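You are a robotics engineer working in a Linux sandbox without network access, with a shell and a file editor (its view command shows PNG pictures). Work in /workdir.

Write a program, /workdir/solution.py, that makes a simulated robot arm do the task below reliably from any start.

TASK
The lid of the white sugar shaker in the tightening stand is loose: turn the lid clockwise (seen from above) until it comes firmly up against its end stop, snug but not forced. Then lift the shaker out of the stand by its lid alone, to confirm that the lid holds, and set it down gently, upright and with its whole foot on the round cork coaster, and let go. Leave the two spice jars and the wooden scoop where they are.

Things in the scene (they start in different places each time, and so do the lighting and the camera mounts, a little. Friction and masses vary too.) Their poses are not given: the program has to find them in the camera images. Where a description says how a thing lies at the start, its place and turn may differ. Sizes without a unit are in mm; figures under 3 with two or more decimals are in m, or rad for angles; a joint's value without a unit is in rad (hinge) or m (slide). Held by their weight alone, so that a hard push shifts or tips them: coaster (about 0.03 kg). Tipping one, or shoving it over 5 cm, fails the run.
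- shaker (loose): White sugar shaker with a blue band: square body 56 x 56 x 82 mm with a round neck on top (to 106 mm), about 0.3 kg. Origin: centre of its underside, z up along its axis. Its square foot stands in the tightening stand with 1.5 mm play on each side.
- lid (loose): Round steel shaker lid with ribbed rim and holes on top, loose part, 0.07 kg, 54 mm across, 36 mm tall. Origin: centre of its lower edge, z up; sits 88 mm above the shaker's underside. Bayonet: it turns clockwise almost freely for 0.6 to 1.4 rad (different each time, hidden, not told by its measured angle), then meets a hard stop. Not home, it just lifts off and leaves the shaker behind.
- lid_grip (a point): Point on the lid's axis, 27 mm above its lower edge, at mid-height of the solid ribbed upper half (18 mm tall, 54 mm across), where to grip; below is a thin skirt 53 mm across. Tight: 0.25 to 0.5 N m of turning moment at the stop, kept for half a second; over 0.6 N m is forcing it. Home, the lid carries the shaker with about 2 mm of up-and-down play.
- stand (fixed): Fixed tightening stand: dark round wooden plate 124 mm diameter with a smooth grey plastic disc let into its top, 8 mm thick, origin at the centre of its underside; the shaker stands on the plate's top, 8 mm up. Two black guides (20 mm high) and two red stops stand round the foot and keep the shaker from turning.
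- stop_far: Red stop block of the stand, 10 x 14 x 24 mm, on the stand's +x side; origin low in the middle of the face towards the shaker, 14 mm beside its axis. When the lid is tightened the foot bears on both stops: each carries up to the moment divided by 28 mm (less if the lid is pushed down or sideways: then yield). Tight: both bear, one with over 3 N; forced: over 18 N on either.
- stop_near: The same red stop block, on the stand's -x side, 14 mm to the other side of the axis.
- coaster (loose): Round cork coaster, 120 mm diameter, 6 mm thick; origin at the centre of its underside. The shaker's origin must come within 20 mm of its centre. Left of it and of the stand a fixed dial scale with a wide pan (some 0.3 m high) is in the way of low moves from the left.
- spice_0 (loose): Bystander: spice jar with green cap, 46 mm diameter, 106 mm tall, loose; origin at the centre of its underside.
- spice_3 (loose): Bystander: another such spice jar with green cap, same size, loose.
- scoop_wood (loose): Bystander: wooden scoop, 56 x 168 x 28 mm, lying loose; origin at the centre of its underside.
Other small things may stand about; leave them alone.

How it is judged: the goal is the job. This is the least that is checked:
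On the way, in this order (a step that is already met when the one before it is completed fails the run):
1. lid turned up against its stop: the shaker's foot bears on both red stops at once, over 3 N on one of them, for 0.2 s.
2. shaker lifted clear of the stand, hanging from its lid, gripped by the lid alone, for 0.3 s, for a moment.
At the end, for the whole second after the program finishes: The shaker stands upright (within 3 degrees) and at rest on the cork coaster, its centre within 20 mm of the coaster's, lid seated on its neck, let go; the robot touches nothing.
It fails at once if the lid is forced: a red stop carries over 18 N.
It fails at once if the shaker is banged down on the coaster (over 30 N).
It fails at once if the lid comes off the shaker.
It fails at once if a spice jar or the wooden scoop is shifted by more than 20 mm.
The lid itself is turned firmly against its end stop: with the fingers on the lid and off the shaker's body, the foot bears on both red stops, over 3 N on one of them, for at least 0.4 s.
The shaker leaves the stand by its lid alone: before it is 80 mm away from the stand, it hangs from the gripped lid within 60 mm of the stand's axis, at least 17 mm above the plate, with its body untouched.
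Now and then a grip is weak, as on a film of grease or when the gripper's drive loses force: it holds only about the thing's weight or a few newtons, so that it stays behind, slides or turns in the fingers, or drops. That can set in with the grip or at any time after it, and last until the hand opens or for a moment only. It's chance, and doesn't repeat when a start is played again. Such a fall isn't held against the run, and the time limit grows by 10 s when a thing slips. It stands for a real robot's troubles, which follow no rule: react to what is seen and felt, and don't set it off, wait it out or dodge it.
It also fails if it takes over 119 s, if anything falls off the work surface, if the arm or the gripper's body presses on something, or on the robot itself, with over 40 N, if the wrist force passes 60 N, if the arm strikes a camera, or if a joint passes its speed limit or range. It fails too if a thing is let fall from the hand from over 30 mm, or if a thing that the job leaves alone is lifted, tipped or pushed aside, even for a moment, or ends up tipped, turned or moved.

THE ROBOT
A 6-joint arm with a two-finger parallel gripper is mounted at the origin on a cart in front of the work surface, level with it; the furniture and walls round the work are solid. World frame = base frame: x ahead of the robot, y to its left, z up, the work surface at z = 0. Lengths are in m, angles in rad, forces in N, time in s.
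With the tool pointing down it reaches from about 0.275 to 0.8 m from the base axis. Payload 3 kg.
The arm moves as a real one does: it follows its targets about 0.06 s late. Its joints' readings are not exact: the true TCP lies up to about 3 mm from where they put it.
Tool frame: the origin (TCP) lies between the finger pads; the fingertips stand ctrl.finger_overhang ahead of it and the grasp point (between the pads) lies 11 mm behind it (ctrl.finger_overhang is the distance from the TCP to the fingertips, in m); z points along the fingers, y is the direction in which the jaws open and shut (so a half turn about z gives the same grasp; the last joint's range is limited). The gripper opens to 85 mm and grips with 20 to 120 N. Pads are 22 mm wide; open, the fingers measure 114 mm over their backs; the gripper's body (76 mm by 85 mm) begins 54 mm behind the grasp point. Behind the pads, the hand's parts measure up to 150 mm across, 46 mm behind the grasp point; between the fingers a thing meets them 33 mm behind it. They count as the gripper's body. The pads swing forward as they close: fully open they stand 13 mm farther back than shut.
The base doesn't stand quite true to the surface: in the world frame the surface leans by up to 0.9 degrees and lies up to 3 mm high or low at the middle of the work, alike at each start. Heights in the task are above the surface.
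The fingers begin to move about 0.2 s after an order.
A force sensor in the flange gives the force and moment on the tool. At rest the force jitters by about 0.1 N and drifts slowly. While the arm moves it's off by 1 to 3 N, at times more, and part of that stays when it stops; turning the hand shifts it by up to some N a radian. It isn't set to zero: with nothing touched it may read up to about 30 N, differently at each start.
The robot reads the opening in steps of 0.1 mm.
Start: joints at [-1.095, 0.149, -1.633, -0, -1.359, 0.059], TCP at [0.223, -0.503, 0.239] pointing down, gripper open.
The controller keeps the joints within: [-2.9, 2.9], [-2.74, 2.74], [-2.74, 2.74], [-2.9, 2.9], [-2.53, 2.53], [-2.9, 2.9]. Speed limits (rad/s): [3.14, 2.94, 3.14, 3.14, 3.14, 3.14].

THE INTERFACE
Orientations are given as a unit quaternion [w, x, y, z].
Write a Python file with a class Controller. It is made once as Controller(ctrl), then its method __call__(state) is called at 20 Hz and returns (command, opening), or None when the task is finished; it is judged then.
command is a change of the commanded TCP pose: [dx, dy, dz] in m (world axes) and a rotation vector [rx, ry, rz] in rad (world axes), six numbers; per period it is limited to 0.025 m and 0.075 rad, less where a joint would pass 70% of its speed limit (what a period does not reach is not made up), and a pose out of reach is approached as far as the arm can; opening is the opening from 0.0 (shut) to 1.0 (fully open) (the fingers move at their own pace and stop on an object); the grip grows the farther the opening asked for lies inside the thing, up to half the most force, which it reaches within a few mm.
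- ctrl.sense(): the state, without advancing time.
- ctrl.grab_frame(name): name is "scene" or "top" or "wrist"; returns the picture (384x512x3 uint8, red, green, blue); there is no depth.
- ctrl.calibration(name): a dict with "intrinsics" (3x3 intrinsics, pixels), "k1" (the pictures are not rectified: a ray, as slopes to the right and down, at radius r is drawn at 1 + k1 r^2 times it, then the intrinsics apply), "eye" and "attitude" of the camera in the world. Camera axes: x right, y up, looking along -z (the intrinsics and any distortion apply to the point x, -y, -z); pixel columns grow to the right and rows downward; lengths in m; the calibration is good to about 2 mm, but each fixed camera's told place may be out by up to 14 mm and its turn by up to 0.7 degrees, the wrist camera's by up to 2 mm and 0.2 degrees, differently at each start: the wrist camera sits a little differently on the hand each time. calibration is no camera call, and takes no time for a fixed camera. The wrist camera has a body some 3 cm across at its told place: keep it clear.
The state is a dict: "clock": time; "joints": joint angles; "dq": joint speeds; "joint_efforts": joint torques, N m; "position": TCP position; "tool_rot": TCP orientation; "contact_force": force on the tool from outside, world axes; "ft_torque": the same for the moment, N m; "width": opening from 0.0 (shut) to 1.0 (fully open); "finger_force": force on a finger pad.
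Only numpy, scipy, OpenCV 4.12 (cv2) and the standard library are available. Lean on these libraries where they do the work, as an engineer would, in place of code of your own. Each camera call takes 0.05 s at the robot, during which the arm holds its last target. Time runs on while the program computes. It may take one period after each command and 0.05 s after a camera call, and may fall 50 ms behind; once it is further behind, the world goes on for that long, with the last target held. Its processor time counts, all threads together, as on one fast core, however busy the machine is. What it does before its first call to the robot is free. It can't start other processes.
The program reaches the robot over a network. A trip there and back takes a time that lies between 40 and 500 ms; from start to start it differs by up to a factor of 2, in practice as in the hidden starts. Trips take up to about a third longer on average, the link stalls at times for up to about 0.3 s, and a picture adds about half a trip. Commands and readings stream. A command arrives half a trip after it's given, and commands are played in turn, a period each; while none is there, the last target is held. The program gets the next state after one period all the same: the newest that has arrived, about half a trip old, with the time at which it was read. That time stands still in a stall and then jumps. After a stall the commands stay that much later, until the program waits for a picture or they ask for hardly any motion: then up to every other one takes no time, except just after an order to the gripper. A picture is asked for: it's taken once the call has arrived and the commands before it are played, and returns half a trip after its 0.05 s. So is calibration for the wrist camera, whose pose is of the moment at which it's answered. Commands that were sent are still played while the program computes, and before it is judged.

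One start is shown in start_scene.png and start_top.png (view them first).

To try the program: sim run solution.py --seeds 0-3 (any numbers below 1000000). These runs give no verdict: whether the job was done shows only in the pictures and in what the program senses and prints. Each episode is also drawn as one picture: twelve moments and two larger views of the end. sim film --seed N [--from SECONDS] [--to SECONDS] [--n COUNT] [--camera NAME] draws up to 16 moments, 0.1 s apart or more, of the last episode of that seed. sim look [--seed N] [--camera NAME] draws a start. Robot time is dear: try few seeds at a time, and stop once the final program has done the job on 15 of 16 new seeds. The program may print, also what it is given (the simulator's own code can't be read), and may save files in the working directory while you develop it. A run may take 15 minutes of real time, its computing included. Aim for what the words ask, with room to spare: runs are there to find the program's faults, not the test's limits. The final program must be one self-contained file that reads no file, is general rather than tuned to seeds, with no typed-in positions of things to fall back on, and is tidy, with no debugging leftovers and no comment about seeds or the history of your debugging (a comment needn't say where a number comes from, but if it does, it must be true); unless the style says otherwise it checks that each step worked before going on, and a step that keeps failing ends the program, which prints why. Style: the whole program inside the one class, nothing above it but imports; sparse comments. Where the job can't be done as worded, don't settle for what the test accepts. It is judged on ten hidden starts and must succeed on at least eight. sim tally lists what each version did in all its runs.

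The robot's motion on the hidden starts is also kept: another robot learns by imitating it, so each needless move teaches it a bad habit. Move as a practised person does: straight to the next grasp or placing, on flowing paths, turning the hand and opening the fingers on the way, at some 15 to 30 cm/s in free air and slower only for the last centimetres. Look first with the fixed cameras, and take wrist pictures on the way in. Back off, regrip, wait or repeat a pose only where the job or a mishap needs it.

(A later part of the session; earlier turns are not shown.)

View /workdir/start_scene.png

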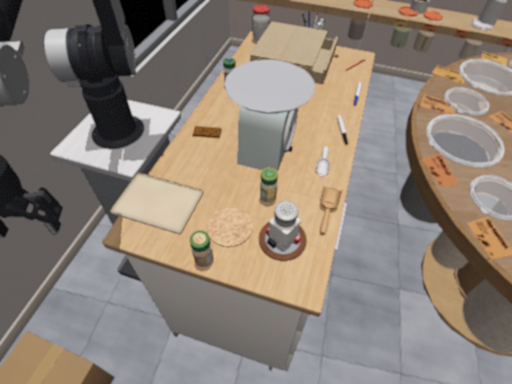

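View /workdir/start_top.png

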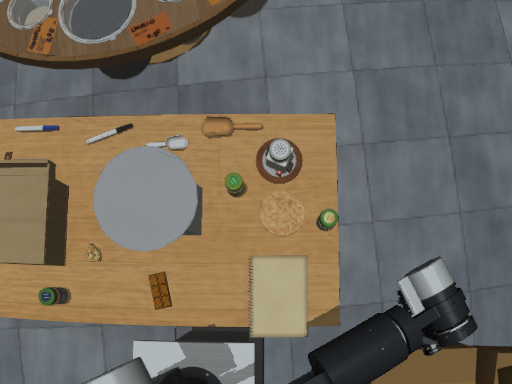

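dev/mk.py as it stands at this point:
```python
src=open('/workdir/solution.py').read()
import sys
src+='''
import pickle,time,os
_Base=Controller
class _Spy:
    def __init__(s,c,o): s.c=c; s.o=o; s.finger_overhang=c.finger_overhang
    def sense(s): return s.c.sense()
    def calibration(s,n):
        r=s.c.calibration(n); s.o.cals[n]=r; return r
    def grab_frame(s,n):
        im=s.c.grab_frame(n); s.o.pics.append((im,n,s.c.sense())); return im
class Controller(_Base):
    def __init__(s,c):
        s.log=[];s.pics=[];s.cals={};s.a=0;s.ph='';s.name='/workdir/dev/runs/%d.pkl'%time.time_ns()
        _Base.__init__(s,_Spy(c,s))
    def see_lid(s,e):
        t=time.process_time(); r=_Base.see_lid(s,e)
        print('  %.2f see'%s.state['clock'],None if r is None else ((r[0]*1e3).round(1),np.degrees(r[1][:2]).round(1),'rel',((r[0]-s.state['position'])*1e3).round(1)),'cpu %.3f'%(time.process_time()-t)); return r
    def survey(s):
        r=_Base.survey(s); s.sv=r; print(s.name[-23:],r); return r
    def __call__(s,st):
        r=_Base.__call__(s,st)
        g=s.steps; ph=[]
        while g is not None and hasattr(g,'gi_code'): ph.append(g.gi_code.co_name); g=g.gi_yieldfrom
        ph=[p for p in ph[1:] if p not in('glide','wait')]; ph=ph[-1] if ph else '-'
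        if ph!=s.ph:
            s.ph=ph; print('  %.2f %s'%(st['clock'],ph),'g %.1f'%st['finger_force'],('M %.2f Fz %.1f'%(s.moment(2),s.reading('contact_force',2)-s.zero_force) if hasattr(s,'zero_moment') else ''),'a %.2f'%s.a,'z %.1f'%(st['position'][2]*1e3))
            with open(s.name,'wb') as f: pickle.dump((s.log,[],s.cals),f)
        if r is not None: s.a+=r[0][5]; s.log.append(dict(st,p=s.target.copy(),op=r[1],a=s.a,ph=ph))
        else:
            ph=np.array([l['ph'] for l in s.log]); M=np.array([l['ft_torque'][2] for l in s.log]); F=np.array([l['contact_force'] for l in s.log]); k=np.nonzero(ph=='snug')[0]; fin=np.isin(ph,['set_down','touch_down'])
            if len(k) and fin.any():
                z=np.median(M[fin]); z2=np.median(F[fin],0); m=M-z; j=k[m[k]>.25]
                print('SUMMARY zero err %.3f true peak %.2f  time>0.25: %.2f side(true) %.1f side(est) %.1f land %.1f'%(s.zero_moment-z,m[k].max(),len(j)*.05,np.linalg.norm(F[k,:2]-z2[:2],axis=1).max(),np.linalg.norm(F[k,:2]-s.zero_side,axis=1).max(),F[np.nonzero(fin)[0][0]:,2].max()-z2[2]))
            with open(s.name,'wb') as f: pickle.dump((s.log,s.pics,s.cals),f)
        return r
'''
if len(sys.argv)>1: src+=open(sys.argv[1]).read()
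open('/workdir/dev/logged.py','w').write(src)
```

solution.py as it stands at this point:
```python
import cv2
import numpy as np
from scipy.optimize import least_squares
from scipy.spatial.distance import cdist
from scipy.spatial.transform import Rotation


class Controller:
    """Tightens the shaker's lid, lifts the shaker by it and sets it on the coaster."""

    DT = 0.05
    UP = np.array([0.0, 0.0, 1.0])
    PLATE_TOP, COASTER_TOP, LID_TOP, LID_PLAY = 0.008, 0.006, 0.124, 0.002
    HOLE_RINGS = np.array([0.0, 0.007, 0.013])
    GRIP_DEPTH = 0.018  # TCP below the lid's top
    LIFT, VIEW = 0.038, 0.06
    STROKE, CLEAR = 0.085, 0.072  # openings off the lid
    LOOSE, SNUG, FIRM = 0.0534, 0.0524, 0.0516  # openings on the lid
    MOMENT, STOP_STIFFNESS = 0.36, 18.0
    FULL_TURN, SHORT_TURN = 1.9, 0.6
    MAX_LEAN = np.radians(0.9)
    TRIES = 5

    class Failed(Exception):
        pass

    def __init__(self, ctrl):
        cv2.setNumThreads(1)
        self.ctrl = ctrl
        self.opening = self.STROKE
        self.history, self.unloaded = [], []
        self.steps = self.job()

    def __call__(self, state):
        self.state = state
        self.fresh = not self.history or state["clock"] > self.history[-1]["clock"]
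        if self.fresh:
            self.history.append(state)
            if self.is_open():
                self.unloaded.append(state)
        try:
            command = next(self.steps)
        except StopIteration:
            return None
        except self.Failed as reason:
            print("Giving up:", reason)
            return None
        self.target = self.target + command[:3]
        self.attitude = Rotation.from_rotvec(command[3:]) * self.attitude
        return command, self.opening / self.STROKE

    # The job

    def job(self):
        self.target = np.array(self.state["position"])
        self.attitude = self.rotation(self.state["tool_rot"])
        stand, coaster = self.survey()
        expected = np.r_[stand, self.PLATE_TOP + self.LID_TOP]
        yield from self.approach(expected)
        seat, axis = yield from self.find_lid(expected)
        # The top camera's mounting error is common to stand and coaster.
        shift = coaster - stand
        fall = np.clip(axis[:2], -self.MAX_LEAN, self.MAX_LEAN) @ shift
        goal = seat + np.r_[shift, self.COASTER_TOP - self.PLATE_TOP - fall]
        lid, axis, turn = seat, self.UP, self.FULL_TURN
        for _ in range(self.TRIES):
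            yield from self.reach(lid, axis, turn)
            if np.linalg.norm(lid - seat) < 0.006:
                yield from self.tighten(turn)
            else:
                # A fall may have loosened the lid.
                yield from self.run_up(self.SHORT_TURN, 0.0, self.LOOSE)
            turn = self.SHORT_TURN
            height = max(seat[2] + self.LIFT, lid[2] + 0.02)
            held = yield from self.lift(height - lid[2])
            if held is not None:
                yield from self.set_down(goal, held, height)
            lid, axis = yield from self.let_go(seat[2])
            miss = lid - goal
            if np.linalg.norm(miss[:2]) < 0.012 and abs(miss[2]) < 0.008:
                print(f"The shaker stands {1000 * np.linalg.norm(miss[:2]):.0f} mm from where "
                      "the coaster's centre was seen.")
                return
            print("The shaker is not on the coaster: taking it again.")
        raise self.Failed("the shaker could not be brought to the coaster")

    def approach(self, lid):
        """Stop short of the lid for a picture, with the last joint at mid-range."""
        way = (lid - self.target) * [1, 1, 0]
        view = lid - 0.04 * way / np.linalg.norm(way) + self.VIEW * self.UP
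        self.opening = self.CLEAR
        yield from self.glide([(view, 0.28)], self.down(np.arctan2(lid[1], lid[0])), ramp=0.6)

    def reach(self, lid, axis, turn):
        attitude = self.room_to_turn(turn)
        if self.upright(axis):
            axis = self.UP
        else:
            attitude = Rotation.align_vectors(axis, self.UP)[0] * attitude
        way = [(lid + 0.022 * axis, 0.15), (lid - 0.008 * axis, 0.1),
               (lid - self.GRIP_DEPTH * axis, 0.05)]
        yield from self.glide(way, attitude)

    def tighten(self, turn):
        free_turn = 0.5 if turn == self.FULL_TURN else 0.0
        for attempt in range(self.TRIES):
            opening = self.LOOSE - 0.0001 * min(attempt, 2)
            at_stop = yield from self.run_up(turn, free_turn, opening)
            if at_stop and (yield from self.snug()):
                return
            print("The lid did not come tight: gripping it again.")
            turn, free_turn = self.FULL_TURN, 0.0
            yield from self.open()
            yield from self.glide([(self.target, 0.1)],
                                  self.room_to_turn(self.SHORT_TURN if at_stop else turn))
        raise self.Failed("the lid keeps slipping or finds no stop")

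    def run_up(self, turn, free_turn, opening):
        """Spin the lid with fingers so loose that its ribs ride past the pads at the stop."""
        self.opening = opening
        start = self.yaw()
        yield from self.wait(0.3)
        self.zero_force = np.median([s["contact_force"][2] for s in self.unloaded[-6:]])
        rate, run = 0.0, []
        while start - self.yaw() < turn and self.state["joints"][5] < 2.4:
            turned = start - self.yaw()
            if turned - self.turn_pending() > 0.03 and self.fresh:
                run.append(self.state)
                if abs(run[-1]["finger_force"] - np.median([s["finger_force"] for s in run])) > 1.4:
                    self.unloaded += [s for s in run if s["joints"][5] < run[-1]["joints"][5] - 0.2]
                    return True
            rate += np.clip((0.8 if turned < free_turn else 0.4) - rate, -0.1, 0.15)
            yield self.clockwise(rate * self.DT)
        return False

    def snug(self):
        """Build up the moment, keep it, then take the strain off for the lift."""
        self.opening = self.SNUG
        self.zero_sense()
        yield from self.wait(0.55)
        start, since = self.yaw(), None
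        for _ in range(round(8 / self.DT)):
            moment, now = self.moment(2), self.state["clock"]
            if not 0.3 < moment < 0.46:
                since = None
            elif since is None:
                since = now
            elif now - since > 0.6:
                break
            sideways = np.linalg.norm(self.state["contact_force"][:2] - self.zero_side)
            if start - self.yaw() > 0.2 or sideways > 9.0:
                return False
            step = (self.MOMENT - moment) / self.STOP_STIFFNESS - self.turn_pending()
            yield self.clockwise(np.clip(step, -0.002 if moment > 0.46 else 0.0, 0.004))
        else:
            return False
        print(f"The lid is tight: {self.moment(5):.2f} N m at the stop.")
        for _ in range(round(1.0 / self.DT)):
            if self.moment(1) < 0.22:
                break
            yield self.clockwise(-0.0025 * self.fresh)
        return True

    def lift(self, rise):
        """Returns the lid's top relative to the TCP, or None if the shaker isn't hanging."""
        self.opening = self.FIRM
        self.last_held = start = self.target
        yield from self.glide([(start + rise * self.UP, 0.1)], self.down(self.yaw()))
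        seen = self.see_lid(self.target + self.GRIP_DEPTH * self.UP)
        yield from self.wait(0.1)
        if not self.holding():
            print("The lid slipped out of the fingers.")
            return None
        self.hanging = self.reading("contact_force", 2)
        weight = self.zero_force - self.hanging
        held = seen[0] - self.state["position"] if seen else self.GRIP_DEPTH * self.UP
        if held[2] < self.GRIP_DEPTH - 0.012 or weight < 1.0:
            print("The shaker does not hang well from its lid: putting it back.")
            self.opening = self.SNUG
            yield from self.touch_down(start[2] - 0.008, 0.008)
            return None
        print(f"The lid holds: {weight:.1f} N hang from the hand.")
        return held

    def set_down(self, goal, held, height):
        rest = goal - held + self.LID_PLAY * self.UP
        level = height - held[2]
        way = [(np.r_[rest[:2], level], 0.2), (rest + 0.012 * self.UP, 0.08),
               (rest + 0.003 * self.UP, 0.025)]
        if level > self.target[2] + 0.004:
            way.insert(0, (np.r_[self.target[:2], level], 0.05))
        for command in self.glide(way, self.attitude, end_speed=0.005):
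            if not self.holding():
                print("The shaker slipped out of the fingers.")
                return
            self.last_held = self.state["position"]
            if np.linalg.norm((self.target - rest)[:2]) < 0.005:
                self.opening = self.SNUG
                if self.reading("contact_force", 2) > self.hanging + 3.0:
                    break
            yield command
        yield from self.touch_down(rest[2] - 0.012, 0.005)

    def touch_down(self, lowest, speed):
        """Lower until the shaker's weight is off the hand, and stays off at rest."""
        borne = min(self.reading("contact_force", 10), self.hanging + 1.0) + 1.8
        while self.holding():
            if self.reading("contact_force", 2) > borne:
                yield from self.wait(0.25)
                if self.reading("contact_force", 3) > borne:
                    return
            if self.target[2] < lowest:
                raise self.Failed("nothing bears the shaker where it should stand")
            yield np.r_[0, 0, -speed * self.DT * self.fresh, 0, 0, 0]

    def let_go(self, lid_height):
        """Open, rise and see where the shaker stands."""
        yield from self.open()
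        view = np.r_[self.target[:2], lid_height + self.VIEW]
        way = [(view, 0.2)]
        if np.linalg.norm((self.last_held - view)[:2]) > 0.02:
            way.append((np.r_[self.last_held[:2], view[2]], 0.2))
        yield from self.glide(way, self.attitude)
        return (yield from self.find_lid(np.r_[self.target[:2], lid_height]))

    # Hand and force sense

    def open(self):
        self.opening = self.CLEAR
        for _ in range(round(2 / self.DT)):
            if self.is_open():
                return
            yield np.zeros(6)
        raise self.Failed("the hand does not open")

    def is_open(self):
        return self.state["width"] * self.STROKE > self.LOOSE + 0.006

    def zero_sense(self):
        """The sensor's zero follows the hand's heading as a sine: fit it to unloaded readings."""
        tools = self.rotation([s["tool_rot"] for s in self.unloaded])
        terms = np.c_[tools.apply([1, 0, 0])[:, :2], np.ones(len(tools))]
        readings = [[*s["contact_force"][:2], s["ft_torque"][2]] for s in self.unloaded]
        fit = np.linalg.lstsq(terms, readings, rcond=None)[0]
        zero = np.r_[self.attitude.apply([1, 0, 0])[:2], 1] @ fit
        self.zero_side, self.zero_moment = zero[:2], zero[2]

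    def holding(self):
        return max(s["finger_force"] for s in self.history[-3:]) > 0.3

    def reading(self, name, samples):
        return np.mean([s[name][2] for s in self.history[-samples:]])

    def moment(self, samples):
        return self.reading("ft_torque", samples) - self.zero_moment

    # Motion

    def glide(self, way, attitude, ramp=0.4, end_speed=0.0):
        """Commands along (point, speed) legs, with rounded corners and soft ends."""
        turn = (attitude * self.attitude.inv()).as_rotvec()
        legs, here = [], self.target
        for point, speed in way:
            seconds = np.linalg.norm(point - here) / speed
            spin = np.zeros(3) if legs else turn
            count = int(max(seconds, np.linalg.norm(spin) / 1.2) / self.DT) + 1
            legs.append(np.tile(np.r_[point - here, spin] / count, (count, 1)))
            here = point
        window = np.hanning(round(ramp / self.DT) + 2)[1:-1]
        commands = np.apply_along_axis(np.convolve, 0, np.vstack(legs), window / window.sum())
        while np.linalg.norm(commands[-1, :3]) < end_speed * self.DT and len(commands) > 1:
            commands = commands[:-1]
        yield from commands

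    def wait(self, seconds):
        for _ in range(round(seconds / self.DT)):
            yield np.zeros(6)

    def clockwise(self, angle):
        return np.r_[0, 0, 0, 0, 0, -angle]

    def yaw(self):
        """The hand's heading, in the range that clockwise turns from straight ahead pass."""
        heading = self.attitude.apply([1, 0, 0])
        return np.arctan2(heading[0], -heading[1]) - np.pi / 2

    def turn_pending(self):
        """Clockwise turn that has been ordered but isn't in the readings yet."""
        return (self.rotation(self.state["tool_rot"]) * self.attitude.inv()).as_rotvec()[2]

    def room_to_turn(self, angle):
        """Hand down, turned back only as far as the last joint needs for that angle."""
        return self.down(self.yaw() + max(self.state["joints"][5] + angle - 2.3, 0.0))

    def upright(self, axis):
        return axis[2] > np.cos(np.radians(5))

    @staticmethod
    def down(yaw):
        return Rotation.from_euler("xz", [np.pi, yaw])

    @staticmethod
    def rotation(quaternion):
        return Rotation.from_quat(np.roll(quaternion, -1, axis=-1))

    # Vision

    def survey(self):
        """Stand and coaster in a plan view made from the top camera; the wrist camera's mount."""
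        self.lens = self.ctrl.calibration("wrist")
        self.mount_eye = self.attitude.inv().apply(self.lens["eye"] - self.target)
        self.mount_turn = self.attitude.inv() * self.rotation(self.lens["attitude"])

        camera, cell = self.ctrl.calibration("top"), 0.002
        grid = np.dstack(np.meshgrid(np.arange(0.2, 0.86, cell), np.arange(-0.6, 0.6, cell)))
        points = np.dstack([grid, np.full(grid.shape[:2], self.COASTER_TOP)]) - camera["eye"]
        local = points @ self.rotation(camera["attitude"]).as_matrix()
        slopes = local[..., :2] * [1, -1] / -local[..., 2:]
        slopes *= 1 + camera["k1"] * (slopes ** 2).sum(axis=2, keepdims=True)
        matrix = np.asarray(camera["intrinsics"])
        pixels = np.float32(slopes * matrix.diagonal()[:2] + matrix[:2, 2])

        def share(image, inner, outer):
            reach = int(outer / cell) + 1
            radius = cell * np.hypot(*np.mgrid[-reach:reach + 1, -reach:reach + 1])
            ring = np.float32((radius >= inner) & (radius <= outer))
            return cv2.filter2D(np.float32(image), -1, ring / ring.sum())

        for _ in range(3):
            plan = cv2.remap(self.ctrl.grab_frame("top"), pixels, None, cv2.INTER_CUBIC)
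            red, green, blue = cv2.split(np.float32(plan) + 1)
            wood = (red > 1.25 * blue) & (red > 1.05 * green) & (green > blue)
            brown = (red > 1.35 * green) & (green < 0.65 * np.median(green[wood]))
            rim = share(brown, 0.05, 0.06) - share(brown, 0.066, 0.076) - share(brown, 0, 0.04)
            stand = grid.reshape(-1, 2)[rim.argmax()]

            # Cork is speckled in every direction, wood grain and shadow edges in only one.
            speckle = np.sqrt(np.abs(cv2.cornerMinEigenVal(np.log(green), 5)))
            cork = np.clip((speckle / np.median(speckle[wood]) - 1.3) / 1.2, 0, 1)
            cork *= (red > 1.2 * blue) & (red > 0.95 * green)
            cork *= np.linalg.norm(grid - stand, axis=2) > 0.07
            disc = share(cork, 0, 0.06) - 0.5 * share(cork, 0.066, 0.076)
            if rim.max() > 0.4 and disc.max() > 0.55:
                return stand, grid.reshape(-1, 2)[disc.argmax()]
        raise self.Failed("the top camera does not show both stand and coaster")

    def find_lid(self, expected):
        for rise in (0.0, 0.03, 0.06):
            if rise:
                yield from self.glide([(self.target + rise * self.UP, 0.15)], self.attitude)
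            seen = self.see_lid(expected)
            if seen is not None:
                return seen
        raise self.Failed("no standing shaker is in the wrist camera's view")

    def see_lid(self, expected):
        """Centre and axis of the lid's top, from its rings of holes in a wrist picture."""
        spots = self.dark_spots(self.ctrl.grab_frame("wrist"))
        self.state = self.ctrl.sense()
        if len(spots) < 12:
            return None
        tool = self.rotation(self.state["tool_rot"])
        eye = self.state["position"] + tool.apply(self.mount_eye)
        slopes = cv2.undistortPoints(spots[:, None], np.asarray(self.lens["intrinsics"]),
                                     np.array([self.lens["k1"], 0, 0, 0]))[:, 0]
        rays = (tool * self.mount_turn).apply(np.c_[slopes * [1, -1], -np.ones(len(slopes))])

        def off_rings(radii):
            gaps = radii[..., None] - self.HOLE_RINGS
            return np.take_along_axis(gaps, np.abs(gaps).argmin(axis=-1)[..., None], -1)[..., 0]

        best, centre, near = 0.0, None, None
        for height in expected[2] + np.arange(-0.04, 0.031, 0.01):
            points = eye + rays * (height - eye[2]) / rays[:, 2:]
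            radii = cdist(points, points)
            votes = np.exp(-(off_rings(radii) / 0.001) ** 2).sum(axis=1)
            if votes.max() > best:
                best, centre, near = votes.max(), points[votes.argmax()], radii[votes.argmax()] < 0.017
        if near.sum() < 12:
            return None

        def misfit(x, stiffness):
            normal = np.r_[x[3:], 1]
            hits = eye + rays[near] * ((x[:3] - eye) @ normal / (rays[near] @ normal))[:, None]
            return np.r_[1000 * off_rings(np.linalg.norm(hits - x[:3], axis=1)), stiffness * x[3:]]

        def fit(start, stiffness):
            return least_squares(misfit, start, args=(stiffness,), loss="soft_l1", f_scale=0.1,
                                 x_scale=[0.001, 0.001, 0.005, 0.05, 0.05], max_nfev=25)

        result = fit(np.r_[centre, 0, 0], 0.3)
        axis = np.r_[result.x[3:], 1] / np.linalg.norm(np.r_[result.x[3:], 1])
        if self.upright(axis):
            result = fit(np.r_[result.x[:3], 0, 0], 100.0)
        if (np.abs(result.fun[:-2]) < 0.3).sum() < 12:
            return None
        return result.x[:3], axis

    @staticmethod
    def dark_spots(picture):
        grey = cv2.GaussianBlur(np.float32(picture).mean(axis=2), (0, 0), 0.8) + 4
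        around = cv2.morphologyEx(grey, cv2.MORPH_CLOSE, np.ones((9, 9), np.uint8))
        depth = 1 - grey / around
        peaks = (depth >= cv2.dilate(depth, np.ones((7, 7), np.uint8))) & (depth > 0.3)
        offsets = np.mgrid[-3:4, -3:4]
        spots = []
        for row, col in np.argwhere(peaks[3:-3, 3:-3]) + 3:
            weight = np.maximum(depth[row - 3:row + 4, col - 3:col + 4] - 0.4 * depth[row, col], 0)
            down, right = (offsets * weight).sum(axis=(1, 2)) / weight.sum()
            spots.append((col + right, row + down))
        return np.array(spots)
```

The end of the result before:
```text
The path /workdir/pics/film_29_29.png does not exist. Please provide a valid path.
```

```bash
cd /workdir; python3 - <<'E'
s=open('solution.py').read()
def rep(a,b,n=1):
    global s
    assert s.count(a)==n,(a,s.count(a))
    s=s.replace(a,b)
a=s.index("        self.state = state\n"); b=s.index("        try:\n")
s=s[:a]+"        self.note(state)\n"+s[b:]
rep('''    # The job
''','''    def note(self, state):
        self.state = state
        self.fresh = not self.history or state["clock"] > self.history[-1]["clock"]
        if self.fresh:
            self.history.append(state)
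            if self.is_open():
                self.unloaded.append(state)

    # The job
''')
rep("self.state = self.ctrl.sense()","self.note(self.ctrl.sense())")
rep('''            if held is not None:
                yield from self.set_down(goal, held, height)
            lid, axis = yield from self.let_go(seat[2])
''','''            if held is None:
                yield from self.open()
            else:
                place = yield from self.set_down(goal, held, height)
                yield from self.let_go(np.r_[place[:2], seat[2] + self.VIEW])
            lid, axis = yield from self.find_lid(np.r_[self.target[:2], seat[2]])
''')
rep("self.last_held = start = self.target","start = self.target")
rep('''    def set_down(self, goal, held, height):
''','''    def set_down(self, goal, held, height):
        """Returns where the hand was when it last had the shaker."""
''')
rep('''                return
            self.last_held = self.state["position"]
''','''                return self.state["position"]
''')
rep("rest[2] - 0.012, 0.005)\n","rest[2] - 0.012, 0.005)\n        return self.target\n")
a=s.index("    def let_go"); b=s.index("    # Hand and")
s=s[:a]+'''    def let_go(self, view):
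        yield from self.open()
        way = [(np.r_[self.target[:2], view[2]], 0.2)]
        if np.linalg.norm((view - self.target)[:2]) > 0.02:
            way.append((view, 0.2))
        yield from self.glide(way, self.attitude)

'''+s[b:]
a=s.index("    def holding"); b=s.index("    # Motion")
s=s[:a]+'''    def recent(self, seconds):
        return [s for s in self.history[-20:] if s["clock"] > self.history[-1]["clock"] - seconds]

    def holding(self):
        return max(s["finger_force"] for s in self.recent(0.08)) > 0.3

    def upward_force(self, seconds=0.08):
        return np.mean([s["contact_force"][2] for s in self.recent(seconds)])

    def moment(self, seconds=0.08):
        return np.mean([s["ft_torque"][2] for s in self.recent(seconds)]) - self.zero_moment

'''+s[b:]
s=s.replace('self.reading("contact_force", 2)','self.upward_force()').replace('self.reading("contact_force", 3)','self.upward_force(0.13)').replace('self.reading("contact_force", 10)','self.upward_force(0.5)')
rep("self.hanging = self.upward_force()","self.hanging = self.upward_force(0.13)")
s=s.replace("self.moment(2)","self.moment()").replace("self.moment(5)","self.moment(0.3)").replace("self.moment(1)","self.moment(0.03)")
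open('solution.py','w').write(s)
s=open('dev/mk.py').read()
s=s.replace("s.moment(2),s.reading('contact_force',2)","s.moment(),s.upward_force()")
open('dev/mk.py','w').write(s)
E
cat > dev/inj.txt <<'E'
_L=Controller
class Controller(_L):
    done=False; weak=False
    def __call__(s,st):
        r=_L.__call__(s,st)
        if r is None: return r
        if not s.done and s.ph=='set_down':
            if not hasattr(s,'p0'):
                s.p0=s.target.copy(); s.d=[0.0,0.02,0.05,0.08][int(round(s.sv[0][0]*500))%4]; print('inject at',s.d)
            if np.linalg.norm((s.target-s.p0)[:2])>=s.d-0.0001: s.done=s.weak=True
        if r[1]>.7: s.weak=False
        return (r[0],56/85) if s.weak else r
E
python3 dev/mk.py dev/inj.txt; sim run dev/logged.py --seeds 20-23 | grep -v -E "approach|reach"
```

```text
seed 20: ran (16.25 s, 0.06 s of it while the program computed)
  peaks (forces smoothed over 0.04 s; joint_speed as a share of its limit): {'wrist_N': 5.66, 'joint_speed': 0.25}
  printed:
    1799215859215004749.pkl (array([ 0.432, -0.212]), array([ 0.606, -0.3  ]))
      2.85 see (array([ 433.8, -193.5,  131.5]), array([1.5, 0.3]), 'rel', array([ 25.2,  51.1, -61.1])) cpu 0.012
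      4.20 run_up g 0.0  a 0.70 z 121.6
      6.61 snug g 3.6 M 0.18 Fz 0.0 a -0.38 z 113.9
    The lid is tight: 0.34 N m at the stop.
      8.81 lift g 16.1 M 0.23 Fz 4.7 a -0.37 z 113.9
      10.00 see (array([ 434. , -196.6,  170.8]), array([ 0.5, -0.8]), 'rel', array([ 0.4, -2.7, 18.7])) cpu 0.015
    The lid holds: 3.6 N hang from the hand.
      10.11 set_down g 30.8 M -0.02 Fz -3.7 a -0.37 z 152.2
    inject at 0.0
    The shaker slipped out of the fingers.
      10.65 open g 0.0 M -0.01 Fz -0.1 a -0.37 z 156.4
      11.20 let_go g 0.0 M 0.00 Fz 0.0 a -0.37 z 152.9
      12.53 see None cpu 0.007
      12.09 find_lid g 0.0 M -0.01 Fz -1.1 a -0.37 z 196.8
      13.57 see None cpu 0.009
      14.82 see None cpu 0.007
    Giving up: no standing shaker is in the wrist camera's view
      14.38 - g 0.0 M -0.03 Fz -0.6 a -0.37 z 262.1
    SUMMARY zero err 0.011 true peak 0.36  time>0.25: 1.25 side(true) 2.8 side(est) 4.4 land 4.6
seed 21: ran (24.22 s, 0.06 s of it while the program computed)
  peaks (forces smoothed over 0.04 s; joint_speed as a share of its limit): {'wrist_N': 8.84, 'joint_speed': 0.25}
  printed:
    1799215859222112414.pkl (array([ 0.486, -0.204]), array([ 0.644, -0.188]))
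      2.78 see (array([ 475.1, -212.3,  131.7]), array([1.3, 0.3]), 'rel', array([ 15.9,  21.5, -61. ])) cpu 0.019
      3.97 run_up g 0.0  a 0.76 z 121.0
      7.24 snug g 1.9 M 0.06 Fz 1.6 a -0.67 z 114.1
    The lid is tight: 0.37 N m at the stop.
      9.33 lift g 17.8 M 0.21 Fz 6.6 a -0.64 z 114.1
      10.48 see (array([ 476.2, -209.8,  168.5]), array([1.3, 0.7]), 'rel', array([ 1.1,  2.6, 16.4])) cpu 0.019
    The lid holds: 4.3 N hang from the hand.
      10.59 set_down g 32.2 M -0.03 Fz -4.2 a -0.64 z 152.1
    inject at 0.08
    The shaker slipped out of the fingers.
      11.68 open g 0.0 M 0.00 Fz -0.8 a -0.64 z 158.0
      12.18 let_go g 0.0 M -0.02 Fz -0.2 a -0.64 z 147.1
      13.38 see (array([ 563.2, -240.5,  125.6]), array([-11.4,  -7.3]), 'rel', array([-36. , -35.5, -69.4])) cpu 0.015
    The shaker is not on the coaster: taking it again.
      14.78 run_up g 0.0 M -0.05 Fz -0.1 a -0.64 z 113.3
      16.62 lift g 1.6 M -0.07 Fz 2.1 a -1.25 z 103.0
      17.82 see (array([ 568.2, -236.3,  174.6]), array([ 2.1, -1. ]), 'rel', array([ 2.2,  1.2, 22.7])) cpu 0.019
    The lid holds: 4.1 N hang from the hand.
      17.91 set_down g 33.3 M -0.07 Fz -4.2 a -1.23 z 152.6
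      19.36 touch_down g 23.8 M -0.09 Fz -2.8 a -1.23 z 116.0
      21.12 open g 24.0 M -0.07 Fz -0.2 a -1.23 z 103.7
      21.62 let_go g 0.0 M -0.07 Fz 0.4 a -1.23 z 103.6
      22.82 see (array([ 631.4, -193.1,  127. ]), array([2.4, 0.2]), 'rel', array([  0.6,   4.9, -63.8])) cpu 0.015
    The shaker stands 4 mm from where the coaster's centre was seen.
      22.42 - g 0.0 M -0.09 Fz 0.0 a -1.23 z 163.1
    SUMMARY zero err 0.078 true peak 0.46  time>0.25: 1.80 side(true) 2.9 side(est) 2.5 land 6.6
seed 22: ran (17.65 s, 0.06 s of it while the program computed)
  peaks (forces smoothed over 0.04 s; joint_speed as a share of its limit): {'wrist_N': 9.16, 'joint_speed': 0.25}
  printed:
    1799215859353389378.pkl (array([ 0.436, -0.22 ]), array([ 0.606, -0.176]))
      2.78 see (array([ 437.3, -212.5,  130.9]), array([1.1, 0.1]), 'rel', array([ 24.9,  39.6, -62.6])) cpu 0.017
      4.07 run_up g 0.0  a 0.69 z 122.0
      7.25 snug g 1.3 M 0.04 Fz 0.4 a -0.70 z 113.3
    The lid is tight: 0.33 N m at the stop.
      9.70 lift g 16.7 M 0.20 Fz 6.0 a -0.68 z 113.4
      10.88 see (array([ 437.1, -213.5,  168.8]), array([ 0.6, -0.3]), 'rel', array([-0. , -0.6, 17.3])) cpu 0.014
    The lid holds: 3.9 N hang from the hand.
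      11.01 set_down g 31.7 M -0.00 Fz -3.9 a -0.68 z 151.4
    inject at 0.05
    The shaker slipped out of the fingers.
      11.97 open g 0.0 M -0.04 Fz 0.6 a -0.68 z 155.5
      12.56 let_go g 0.0 M -0.04 Fz 0.0 a -0.68 z 153.1
      13.92 see None cpu 0.009
      13.46 find_lid g 0.0 M -0.02 Fz -0.2 a -0.68 z 196.3
      14.98 see None cpu 0.008
      16.21 see None cpu 0.011
    Giving up: no standing shaker is in the wrist camera's view
      15.78 - g 0.0 M 0.00 Fz -0.9 a -0.68 z 262.6
    SUMMARY zero err 0.017 true peak 0.37  time>0.25: 1.30 side(true) 3.3 side(est) 5.2 land 5.8
seed 23: ran (24.5 s, 0.06 s of it while the program computed)
  peaks (forces smoothed over 0.04 s; joint_speed as a share of its limit): {'wrist_N': 10.64, 'joint_speed': 0.25}
  printed:
    1799215859250720615.pkl (array([ 0.486, -0.2  ]), array([ 0.646, -0.208]))
      3.04 see (array([ 484.4, -187.8,  132.3]), array([1. , 0.1]), 'rel', array([ 25. ,  42.2, -60.4])) cpu 0.012
      4.36 run_up g 0.0  a 0.76 z 125.4
      7.32 snug g 2.5 M 0.23 Fz 0.2 a -0.54 z 114.7
    The lid is tight: 0.39 N m at the stop.
      9.71 lift g 16.0 M 0.24 Fz 6.3 a -0.52 z 114.7
      10.97 see (array([ 484.8, -187.1,  169.9]), array([ 0.7, -0.2]), 'rel', array([ 0.3,  0.5, 17.2])) cpu 0.012
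    The lid holds: 4.8 N hang from the hand.
      11.07 set_down g 30.3 M 0.01 Fz -4.7 a -0.52 z 152.7
    inject at 0.08
    The shaker slipped out of the fingers.
      12.22 open g 0.0 M 0.03 Fz 0.2 a -0.52 z 159.1
      12.77 let_go g 0.0 M 0.03 Fz 0.4 a -0.52 z 143.9
      14.21 see (array([ 604.4, -201.8,  128.3]), array([ 0.7, -0.7]), 'rel', array([ -6. ,  -1.5, -67.6])) cpu 0.016
    The shaker is not on the coaster: taking it again.
      15.34 run_up g 0.0 M 0.04 Fz 0.1 a -0.52 z 122.0
      17.20 lift g 3.2 M -0.14 Fz 2.3 a -1.12 z 110.8
      18.51 see (array([ 606.3, -200.2,  169.6]), array([ 0.8, -0.2]), 'rel', array([ 1.9,  2. , 16.8])) cpu 0.012
    The lid holds: 4.8 N hang from the hand.
      18.61 set_down g 30.7 M -0.24 Fz -4.9 a -1.12 z 152.8
      19.86 touch_down g 22.0 M -0.24 Fz -4.5 a -1.12 z 123.9
      21.16 open g 22.2 M -0.22 Fz -0.1 a -1.12 z 112.6
      21.77 let_go g 0.0 M -0.23 Fz 0.7 a -1.12 z 111.3
      23.06 see (array([ 645.2, -195.2,  127.1]), array([ 1.4, -0.2]), 'rel', array([  2.7,   3. , -65.4])) cpu 0.014
    The shaker stands 1 mm from where the coaster's centre was seen.
      22.57 - g 0.0 M -0.22 Fz -0.5 a -1.12 z 155.5
    SUMMARY zero err 0.233 true peak 0.64  time>0.25: 2.40 side(true) 4.6 side(est) 2.3 land 19.4
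seed 20 drawn, picture: /workdir/pics/film_30_20.png
seed 21 drawn, picture: /workdir/pics/film_30_21.png
seed 22 drawn, picture: /workdir/pics/film_30_22.png
seed 23 drawn, picture: /workdir/pics/film_30_23.png
4 run
```

View /workdir/pics/film_30_20.png

View /workdir/pics/film_30_22.png

View /workdir/pics/film_30_21.png

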